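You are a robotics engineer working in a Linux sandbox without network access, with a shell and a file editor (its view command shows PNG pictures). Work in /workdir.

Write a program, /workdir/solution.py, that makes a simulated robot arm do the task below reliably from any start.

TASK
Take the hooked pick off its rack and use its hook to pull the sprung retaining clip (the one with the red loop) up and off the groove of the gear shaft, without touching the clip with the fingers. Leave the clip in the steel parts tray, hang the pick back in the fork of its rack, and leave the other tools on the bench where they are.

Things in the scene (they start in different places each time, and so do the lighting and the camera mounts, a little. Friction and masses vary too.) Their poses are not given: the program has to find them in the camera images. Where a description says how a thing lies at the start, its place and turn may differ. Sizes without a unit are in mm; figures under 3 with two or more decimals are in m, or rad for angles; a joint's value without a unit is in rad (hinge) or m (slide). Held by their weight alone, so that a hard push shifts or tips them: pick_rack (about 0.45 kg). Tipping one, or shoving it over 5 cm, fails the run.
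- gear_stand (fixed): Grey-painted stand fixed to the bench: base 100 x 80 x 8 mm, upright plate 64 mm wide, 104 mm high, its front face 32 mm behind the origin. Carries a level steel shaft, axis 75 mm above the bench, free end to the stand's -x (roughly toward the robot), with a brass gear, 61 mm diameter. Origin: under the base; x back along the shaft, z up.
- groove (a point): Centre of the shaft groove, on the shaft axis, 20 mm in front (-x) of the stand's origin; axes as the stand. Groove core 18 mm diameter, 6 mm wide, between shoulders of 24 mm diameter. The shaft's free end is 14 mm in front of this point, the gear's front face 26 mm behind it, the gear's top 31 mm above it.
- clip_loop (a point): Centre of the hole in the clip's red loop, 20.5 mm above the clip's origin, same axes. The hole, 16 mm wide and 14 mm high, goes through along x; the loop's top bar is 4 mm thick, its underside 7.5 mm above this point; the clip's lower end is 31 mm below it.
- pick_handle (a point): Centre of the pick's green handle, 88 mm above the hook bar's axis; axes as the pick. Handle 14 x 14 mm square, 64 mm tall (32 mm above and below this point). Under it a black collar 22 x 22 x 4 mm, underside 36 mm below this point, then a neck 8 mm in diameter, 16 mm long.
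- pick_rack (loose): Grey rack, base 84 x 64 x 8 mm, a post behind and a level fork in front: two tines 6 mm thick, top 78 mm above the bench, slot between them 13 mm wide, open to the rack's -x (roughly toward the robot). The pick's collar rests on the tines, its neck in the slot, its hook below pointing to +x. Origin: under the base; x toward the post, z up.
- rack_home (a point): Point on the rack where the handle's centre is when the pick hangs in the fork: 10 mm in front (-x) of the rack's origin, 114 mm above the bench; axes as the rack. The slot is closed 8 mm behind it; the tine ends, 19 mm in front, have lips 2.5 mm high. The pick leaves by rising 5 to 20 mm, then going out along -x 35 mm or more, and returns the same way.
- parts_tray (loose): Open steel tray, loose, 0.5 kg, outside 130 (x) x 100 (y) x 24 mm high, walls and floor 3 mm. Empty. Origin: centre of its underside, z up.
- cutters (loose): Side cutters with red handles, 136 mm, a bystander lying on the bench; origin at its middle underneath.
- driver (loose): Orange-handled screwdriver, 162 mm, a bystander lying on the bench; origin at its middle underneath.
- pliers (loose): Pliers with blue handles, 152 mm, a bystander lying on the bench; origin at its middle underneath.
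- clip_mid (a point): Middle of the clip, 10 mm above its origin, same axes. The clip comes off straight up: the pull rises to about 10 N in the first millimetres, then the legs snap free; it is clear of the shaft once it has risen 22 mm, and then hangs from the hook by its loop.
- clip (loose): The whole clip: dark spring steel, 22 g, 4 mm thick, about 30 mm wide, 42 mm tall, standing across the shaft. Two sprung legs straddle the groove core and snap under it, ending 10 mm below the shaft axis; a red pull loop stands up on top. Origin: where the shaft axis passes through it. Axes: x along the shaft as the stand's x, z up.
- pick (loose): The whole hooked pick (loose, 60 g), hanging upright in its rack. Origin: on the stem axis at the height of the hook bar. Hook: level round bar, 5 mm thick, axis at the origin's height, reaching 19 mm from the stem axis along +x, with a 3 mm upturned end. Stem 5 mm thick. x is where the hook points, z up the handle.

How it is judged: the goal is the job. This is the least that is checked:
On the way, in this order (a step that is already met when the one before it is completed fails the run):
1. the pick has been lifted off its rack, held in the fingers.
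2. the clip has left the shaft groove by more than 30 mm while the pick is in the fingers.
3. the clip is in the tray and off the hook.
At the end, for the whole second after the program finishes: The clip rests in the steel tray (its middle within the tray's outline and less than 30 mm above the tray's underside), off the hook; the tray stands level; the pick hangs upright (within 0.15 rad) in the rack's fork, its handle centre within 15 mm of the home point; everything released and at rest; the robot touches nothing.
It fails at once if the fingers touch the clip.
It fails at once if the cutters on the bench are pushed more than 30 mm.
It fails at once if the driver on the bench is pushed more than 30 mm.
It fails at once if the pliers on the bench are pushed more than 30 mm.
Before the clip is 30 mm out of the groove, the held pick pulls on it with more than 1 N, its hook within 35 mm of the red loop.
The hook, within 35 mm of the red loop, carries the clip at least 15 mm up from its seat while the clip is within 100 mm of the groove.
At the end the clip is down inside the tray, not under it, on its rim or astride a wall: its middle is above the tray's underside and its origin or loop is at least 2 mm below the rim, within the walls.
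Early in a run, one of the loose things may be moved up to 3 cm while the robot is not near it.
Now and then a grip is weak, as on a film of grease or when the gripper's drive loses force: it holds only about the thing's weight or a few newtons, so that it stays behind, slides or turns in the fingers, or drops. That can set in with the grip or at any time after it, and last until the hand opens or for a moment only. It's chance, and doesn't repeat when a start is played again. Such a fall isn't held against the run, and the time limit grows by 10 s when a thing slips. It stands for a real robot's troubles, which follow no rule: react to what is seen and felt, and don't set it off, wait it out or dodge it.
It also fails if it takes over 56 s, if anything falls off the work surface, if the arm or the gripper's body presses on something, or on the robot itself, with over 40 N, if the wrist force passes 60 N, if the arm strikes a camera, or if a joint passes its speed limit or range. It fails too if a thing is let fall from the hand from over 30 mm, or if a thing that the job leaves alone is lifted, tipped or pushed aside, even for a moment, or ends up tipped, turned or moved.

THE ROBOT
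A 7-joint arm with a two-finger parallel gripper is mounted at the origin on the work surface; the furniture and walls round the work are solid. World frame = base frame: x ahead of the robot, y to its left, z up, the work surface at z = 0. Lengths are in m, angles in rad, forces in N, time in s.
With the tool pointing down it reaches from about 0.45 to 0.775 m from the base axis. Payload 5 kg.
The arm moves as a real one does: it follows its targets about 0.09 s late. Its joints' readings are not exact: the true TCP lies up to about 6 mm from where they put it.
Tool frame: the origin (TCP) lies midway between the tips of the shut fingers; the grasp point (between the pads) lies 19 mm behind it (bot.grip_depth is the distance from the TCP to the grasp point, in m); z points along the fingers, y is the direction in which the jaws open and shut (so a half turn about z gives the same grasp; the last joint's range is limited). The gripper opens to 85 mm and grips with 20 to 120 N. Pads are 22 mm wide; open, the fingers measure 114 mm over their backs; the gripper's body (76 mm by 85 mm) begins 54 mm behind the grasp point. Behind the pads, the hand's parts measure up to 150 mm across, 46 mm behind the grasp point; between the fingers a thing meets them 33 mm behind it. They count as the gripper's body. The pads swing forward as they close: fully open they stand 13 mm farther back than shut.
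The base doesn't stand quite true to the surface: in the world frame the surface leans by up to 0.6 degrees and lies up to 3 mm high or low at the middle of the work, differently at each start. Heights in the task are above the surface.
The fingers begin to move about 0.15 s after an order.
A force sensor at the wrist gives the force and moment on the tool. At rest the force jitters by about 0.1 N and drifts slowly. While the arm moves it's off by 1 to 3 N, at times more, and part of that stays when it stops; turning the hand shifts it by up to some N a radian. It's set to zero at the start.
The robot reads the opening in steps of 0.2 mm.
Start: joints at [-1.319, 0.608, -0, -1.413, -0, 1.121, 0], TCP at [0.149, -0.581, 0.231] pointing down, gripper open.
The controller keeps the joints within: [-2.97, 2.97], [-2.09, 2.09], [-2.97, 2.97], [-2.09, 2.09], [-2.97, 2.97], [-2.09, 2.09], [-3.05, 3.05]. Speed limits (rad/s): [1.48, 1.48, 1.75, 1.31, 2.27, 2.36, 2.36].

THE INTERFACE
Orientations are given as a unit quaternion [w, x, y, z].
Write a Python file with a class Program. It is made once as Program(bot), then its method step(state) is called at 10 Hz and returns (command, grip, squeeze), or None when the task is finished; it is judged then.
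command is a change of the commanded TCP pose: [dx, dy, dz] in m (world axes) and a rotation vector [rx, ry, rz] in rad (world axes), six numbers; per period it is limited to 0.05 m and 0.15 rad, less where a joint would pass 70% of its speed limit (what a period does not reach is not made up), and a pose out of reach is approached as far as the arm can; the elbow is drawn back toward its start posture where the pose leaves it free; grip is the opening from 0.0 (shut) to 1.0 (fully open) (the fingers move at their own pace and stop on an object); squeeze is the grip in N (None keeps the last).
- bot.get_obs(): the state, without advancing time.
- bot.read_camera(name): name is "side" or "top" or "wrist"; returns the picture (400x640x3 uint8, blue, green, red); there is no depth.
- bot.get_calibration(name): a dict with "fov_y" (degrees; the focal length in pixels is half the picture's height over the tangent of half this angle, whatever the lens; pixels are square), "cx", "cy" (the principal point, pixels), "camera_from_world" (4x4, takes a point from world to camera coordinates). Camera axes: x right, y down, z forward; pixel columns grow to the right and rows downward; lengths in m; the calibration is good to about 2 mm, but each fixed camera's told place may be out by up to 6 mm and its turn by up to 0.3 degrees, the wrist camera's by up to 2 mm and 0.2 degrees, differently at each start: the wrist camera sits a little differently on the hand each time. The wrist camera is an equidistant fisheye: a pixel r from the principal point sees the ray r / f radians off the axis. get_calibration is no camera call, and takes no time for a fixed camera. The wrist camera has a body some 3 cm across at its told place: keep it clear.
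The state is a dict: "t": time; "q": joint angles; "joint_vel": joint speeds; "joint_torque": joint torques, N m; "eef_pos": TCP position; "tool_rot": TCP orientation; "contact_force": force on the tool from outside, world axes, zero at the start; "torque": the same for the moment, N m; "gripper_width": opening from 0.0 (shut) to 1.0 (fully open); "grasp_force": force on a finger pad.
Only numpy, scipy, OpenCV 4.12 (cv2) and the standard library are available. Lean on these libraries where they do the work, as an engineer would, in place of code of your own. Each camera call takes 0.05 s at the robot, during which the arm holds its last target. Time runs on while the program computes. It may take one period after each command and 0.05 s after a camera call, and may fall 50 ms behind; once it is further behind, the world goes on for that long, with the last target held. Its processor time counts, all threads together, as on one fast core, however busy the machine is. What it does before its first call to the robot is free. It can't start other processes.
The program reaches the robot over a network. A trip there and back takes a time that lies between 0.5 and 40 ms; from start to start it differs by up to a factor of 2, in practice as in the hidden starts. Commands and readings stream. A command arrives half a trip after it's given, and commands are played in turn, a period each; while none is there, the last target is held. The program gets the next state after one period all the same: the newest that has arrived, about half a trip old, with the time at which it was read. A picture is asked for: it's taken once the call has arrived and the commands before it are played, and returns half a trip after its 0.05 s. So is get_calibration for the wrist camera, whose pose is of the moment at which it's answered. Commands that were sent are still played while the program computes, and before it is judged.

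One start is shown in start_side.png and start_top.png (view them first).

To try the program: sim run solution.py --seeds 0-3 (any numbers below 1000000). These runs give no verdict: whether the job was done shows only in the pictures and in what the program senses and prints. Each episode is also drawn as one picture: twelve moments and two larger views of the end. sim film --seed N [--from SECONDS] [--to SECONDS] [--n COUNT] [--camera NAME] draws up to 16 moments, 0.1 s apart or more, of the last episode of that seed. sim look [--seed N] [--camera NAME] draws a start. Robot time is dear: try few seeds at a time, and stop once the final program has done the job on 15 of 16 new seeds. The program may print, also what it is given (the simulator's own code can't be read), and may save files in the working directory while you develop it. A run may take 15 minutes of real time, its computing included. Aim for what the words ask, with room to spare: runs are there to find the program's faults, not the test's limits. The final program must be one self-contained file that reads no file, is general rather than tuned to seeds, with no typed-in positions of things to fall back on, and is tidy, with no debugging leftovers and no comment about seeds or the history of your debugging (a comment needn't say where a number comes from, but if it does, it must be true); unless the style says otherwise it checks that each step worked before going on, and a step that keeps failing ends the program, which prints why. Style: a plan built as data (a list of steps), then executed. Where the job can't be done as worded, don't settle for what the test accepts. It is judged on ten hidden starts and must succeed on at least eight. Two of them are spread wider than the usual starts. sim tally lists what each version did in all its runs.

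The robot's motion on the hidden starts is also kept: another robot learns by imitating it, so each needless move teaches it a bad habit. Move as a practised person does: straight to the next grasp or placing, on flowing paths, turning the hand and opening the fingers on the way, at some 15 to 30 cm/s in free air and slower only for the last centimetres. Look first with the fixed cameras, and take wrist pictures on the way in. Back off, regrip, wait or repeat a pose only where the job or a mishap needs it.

View /workdir/start_side.png

View /workdir/start_top.png

```bash
cd /workdir; ls -la; sim --help; sim run --help; sim look --help; sim film --help; nproc; python3 -c "import cv2,scipy,sys;print(cv2.__version__,scipy.__version__,sys.version)"; pip list 2>/dev/null
```

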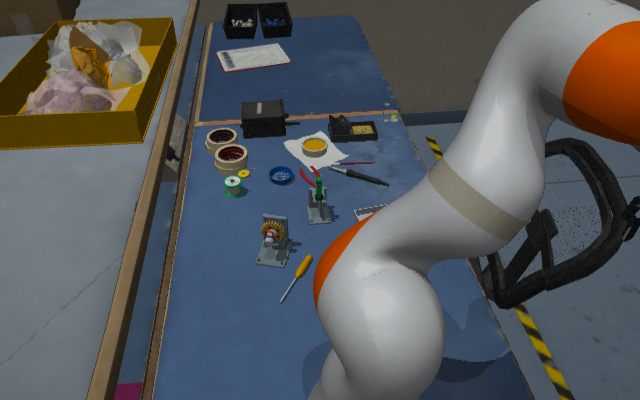

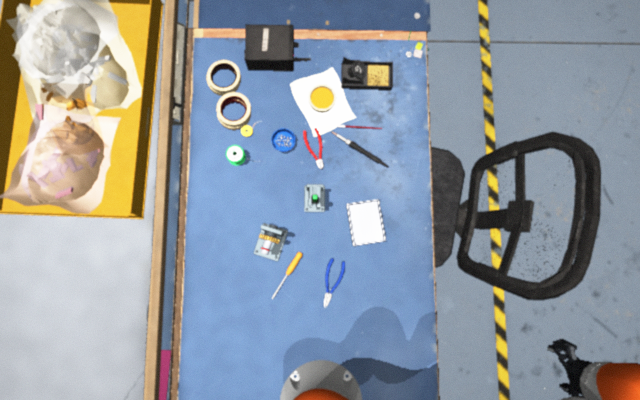

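```text
total 772
drwxr-xr-x  3 agent agent   4096 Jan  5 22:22 .
drwxr-xr-x 23 root  root    4096 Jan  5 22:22 ..
drwxr-xr-x  2 agent agent   4096 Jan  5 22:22 pics
-rw-r--r--  1 agent agent 362197 Jan  1  1970 start_side.png
-rw-r--r--  1 agent agent 412004 Jan  1  1970 start_top.png
usage: sim [-h] {run,look,film,tally} ...

positional arguments:
  {run,look,film,tally}

options:
  -h, --help            show this help message and exit
usage: sim run [-h] [--seeds SEEDS] [--film] program

positional arguments:
  program

options:
  -h, --help     show this help message and exit
  --seeds SEEDS
  --film
usage: sim look [-h] [--seed SEED] [--camera CAMERA]

options:
  -h, --help       show this help message and exit
  --seed SEED
  --camera CAMERA
usage: sim film [-h] [--seed SEED] [--from START] [--to STOP] [--n N]
                [--camera CAMERA]

options:
  -h, --help       show this help message and exit
  --seed SEED
  --from START
  --to STOP
  --n N
  --camera CAMERA
4
4.12.0 1.16.1 3.13.15 (main, Aug  5 2026, 12:25:43) [GCC 15.3.0]
```

```bash
cd /workdir; for s in 0 1 2 3 4 5; do sim look --seed $s --camera top; done; sim look --seed 0 --camera wrist; sim look --seed 0; ls -la pics; sim tally
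```

```text
picture: /workdir/pics/look_1.png
picture: /workdir/pics/look_2.png
picture: /workdir/pics/look_3.png
picture: /workdir/pics/look_4.png
picture: /workdir/pics/look_5.png
picture: /workdir/pics/look_6.png
picture: /workdir/pics/look_7.png
picture: /workdir/pics/look_8.png
total 3136
drwxr-xr-x 2 agent agent   4096 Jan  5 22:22 .
drwxr-xr-x 3 agent agent   4096 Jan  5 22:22 ..
-rw-r--r-- 1 agent agent 409319 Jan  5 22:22 look_1.png
-rw-r--r-- 1 agent agent 407693 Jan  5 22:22 look_2.png
-rw-r--r-- 1 agent agent 412964 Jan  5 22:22 look_3.png
-rw-r--r-- 1 agent agent 408459 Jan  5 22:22 look_4.png
-rw-r--r-- 1 agent agent 410582 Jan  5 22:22 look_5.png
-rw-r--r-- 1 agent agent 412641 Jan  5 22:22 look_6.png
-rw-r--r-- 1 agent agent 370390 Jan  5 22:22 look_7.png
-rw-r--r-- 1 agent agent 356936 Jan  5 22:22 look_8.png
no runs yet
```

```bash
cd /workdir; mkdir -p dev; python3 -c "
import cv2,numpy as np
I=[cv2.imread(f'pics/look_{i}.png') for i in range(1,9)]
print([i.shape for i in I])
cv2.imwrite('dev/m.png',np.vstack([np.hstack(I[i:i+2]) for i in (0,2,4,6)]))
"
```

View /workdir/dev/m.png

```text
[(400, 640, 3), (400, 640, 3), (400, 640, 3), (400, 640, 3), (400, 640, 3), (400, 640, 3), (400, 640, 3), (400, 640, 3)]
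```

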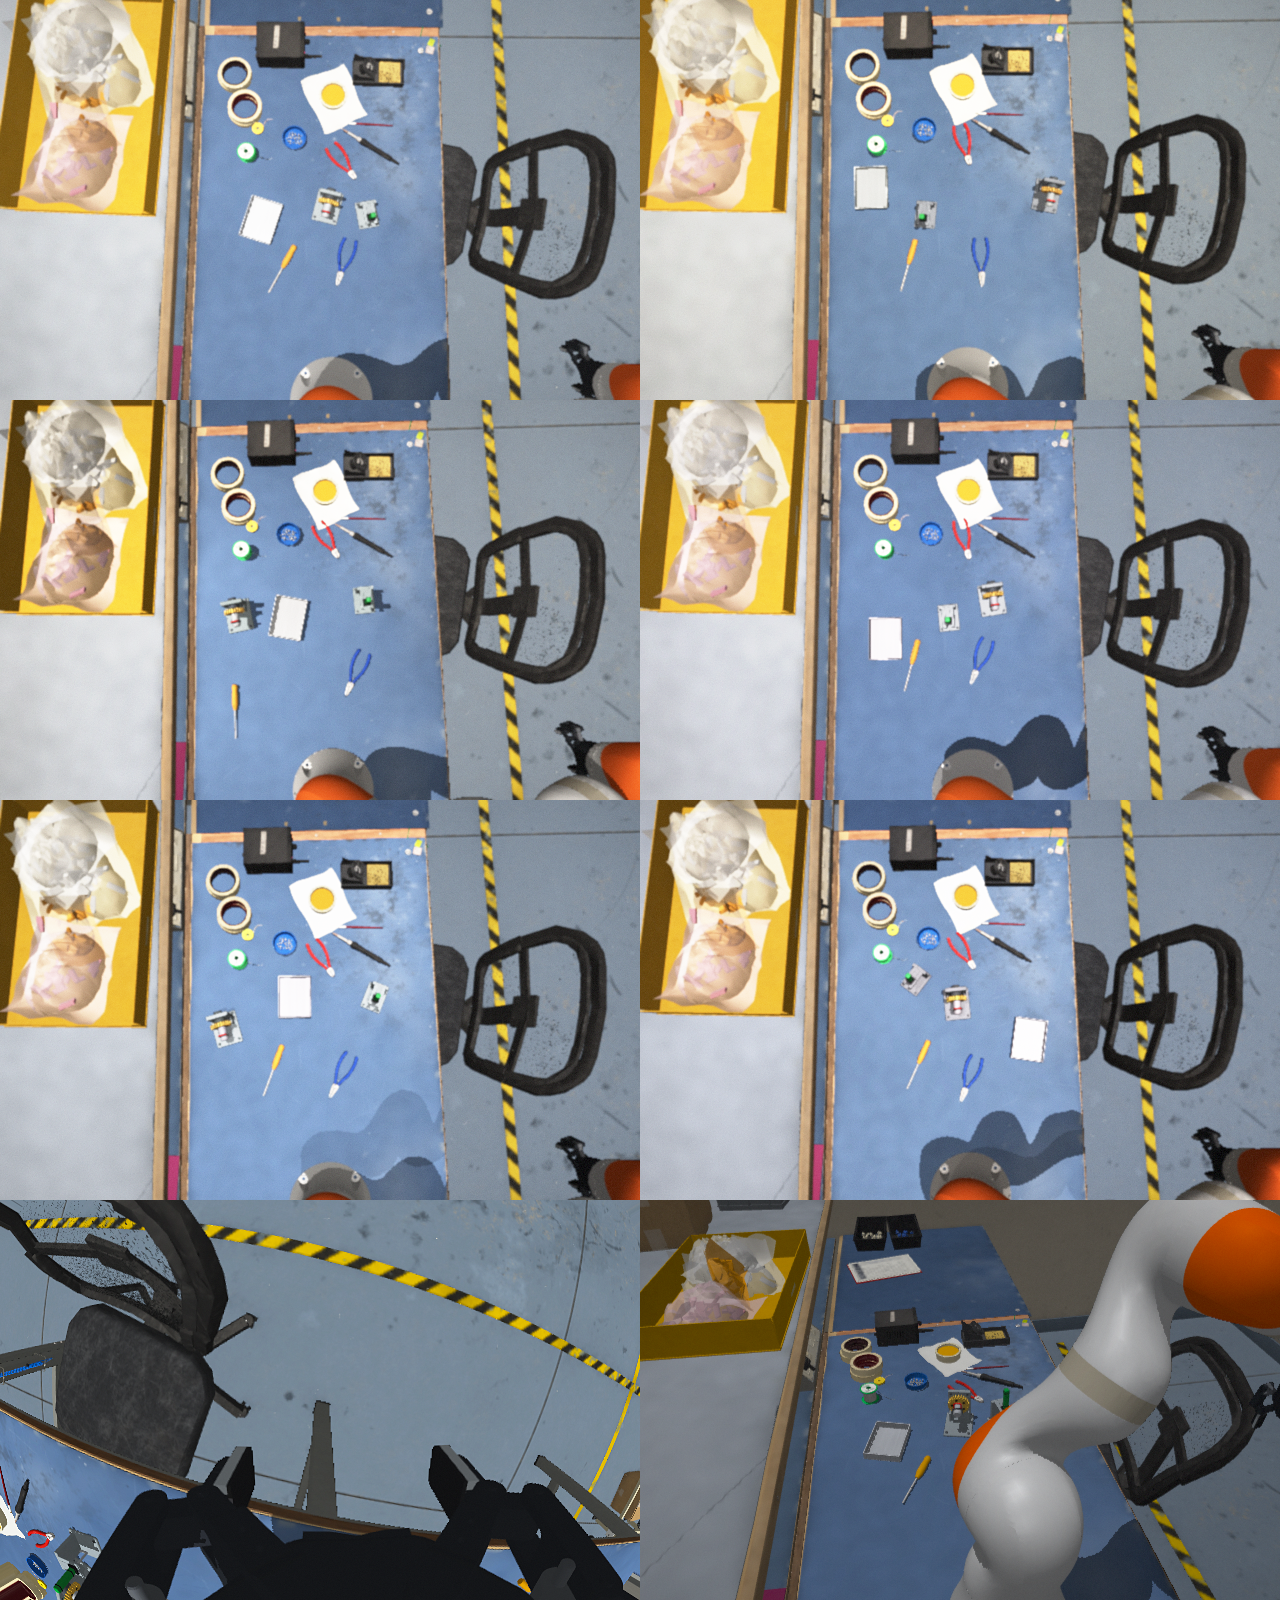

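```bash
cd /workdir; cat > dev/probe0.py <<'E'
import numpy as np, cv2, pickle, time, os
class Program:
    def __init__(s,bot): s.bot=bot
    def step(s,st):
        np.set_printoptions(precision=4,suppress=True)
        d={'st':st}
        for n in ('top','side','wrist'):
            d[n]=(s.bot.read_camera(n),s.bot.get_calibration(n))
            print(n,d[n][1], np.linalg.inv(d[n][1]['camera_from_world']))
        print(st, os.getcwd())
        pickle.dump(d,open('p0_%d.pkl'%(time.time()*1000),'wb'))
        return None
E
time sim run dev/probe0.py --seeds 0; ls . pics
```

```text
seed 0: ran (1.47 s)
  peaks (forces smoothed over 0.04 s; joint_speed as a share of its limit): {'wrist_N': 0.03, 'joint_speed': 0.0}
  printed:
    top {'fov_y': 47.9582339029004, 'cx': 320.72059854298277, 'cy': 200.25276895426205, 'camera_from_world': array([[ 0.0026, -1.    , -0.0035,  0.0324],
           [-0.9912, -0.0021, -0.132 ,  0.5912],
           [ 0.132 ,  0.0039, -0.9912,  1.333 ],
           [ 0.    ,  0.    ,  0.    ,  1.    ]])} [[ 0.0026 -0.9912  0.132   0.41  ]
     [-1.     -0.0021  0.0039  0.0285]
     [-0.0035 -0.132  -0.9912  1.3995]
     [ 0.      0.      0.      1.    ]]
    side {'fov_y': 45.22051221846965, 'cx': 322.5839283391547, 'cy': 199.3243105927479, 'camera_from_world': array([[-0.1537, -0.9879, -0.0215,  0.0927],
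           [-0.6247,  0.114 , -0.7725,  0.4239],
           [ 0.7656, -0.1053, -0.6346,  0.9527],
           [ 0.    ,  0.    ,  0.    ,  1.    ]])} [[-0.1537 -0.6247  0.7656 -0.4504]
     [-0.9879  0.114  -0.1053  0.1436]
     [-0.0215 -0.7725 -0.6346  0.9341]
     [ 0.      0.      0.      1.    ]]
    wrist {'fov_y': 65.70646984690485, 'cx': 322.91667114120764, 'cy': 195.96703843028249, 'camera_from_world': array([[-0.9686, -0.2487, -0.0005,  0.0092],
           [-0.2396,  0.9325,  0.2704,  0.5418],
           [-0.0668,  0.262 , -0.9628,  0.5411],
           [ 0.    ,  0.    ,  0.    ,  1.    ]])} [[-0.9686 -0.2396 -0.0668  0.1749]
     [-0.2487  0.9325  0.262  -0.6447]
     [-0.0005  0.2704 -0.9628  0.3744]
     [ 0.      0.      0.      1.    ]]
    {'t': 0.0, 'q': array([-1.319 ,  0.6078,  0.    , -1.4132,  0.    ,  1.1206,  0.    ]), 'joint_vel': array([-0.0033, -0.0014, -0.0027, -0.    ,  0.0015,  0.0051,  0.0006]), 'joint_torque': array([ -0.0674, -58.3265,  -0.5285,  23.924 ,  -0.6476,  -0.0109,
             0.0061]), 'eef_pos': array([ 0.1495, -0.5811,  0.2313]), 'tool_rot': array([-0.    ,  0.7903, -0.6127, -0.    ]), 'contact_force': array([0., 0., 0.]), 'torque': array([-0.0045, -0.0029, -0.0067]), 'grasp_force': 0.0, 'gripper_width': 1.0009953161592504} /workdir
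1 run
.:
dev
p0_1799187792098.pkl
pics
start_side.png
start_top.png

pics:
look_1.png
look_2.png
look_3.png
look_4.png
look_5.png
look_6.png
look_7.png
look_8.png

real	0m3.388s
user	0m0.015s
sys	0m0.011s
```

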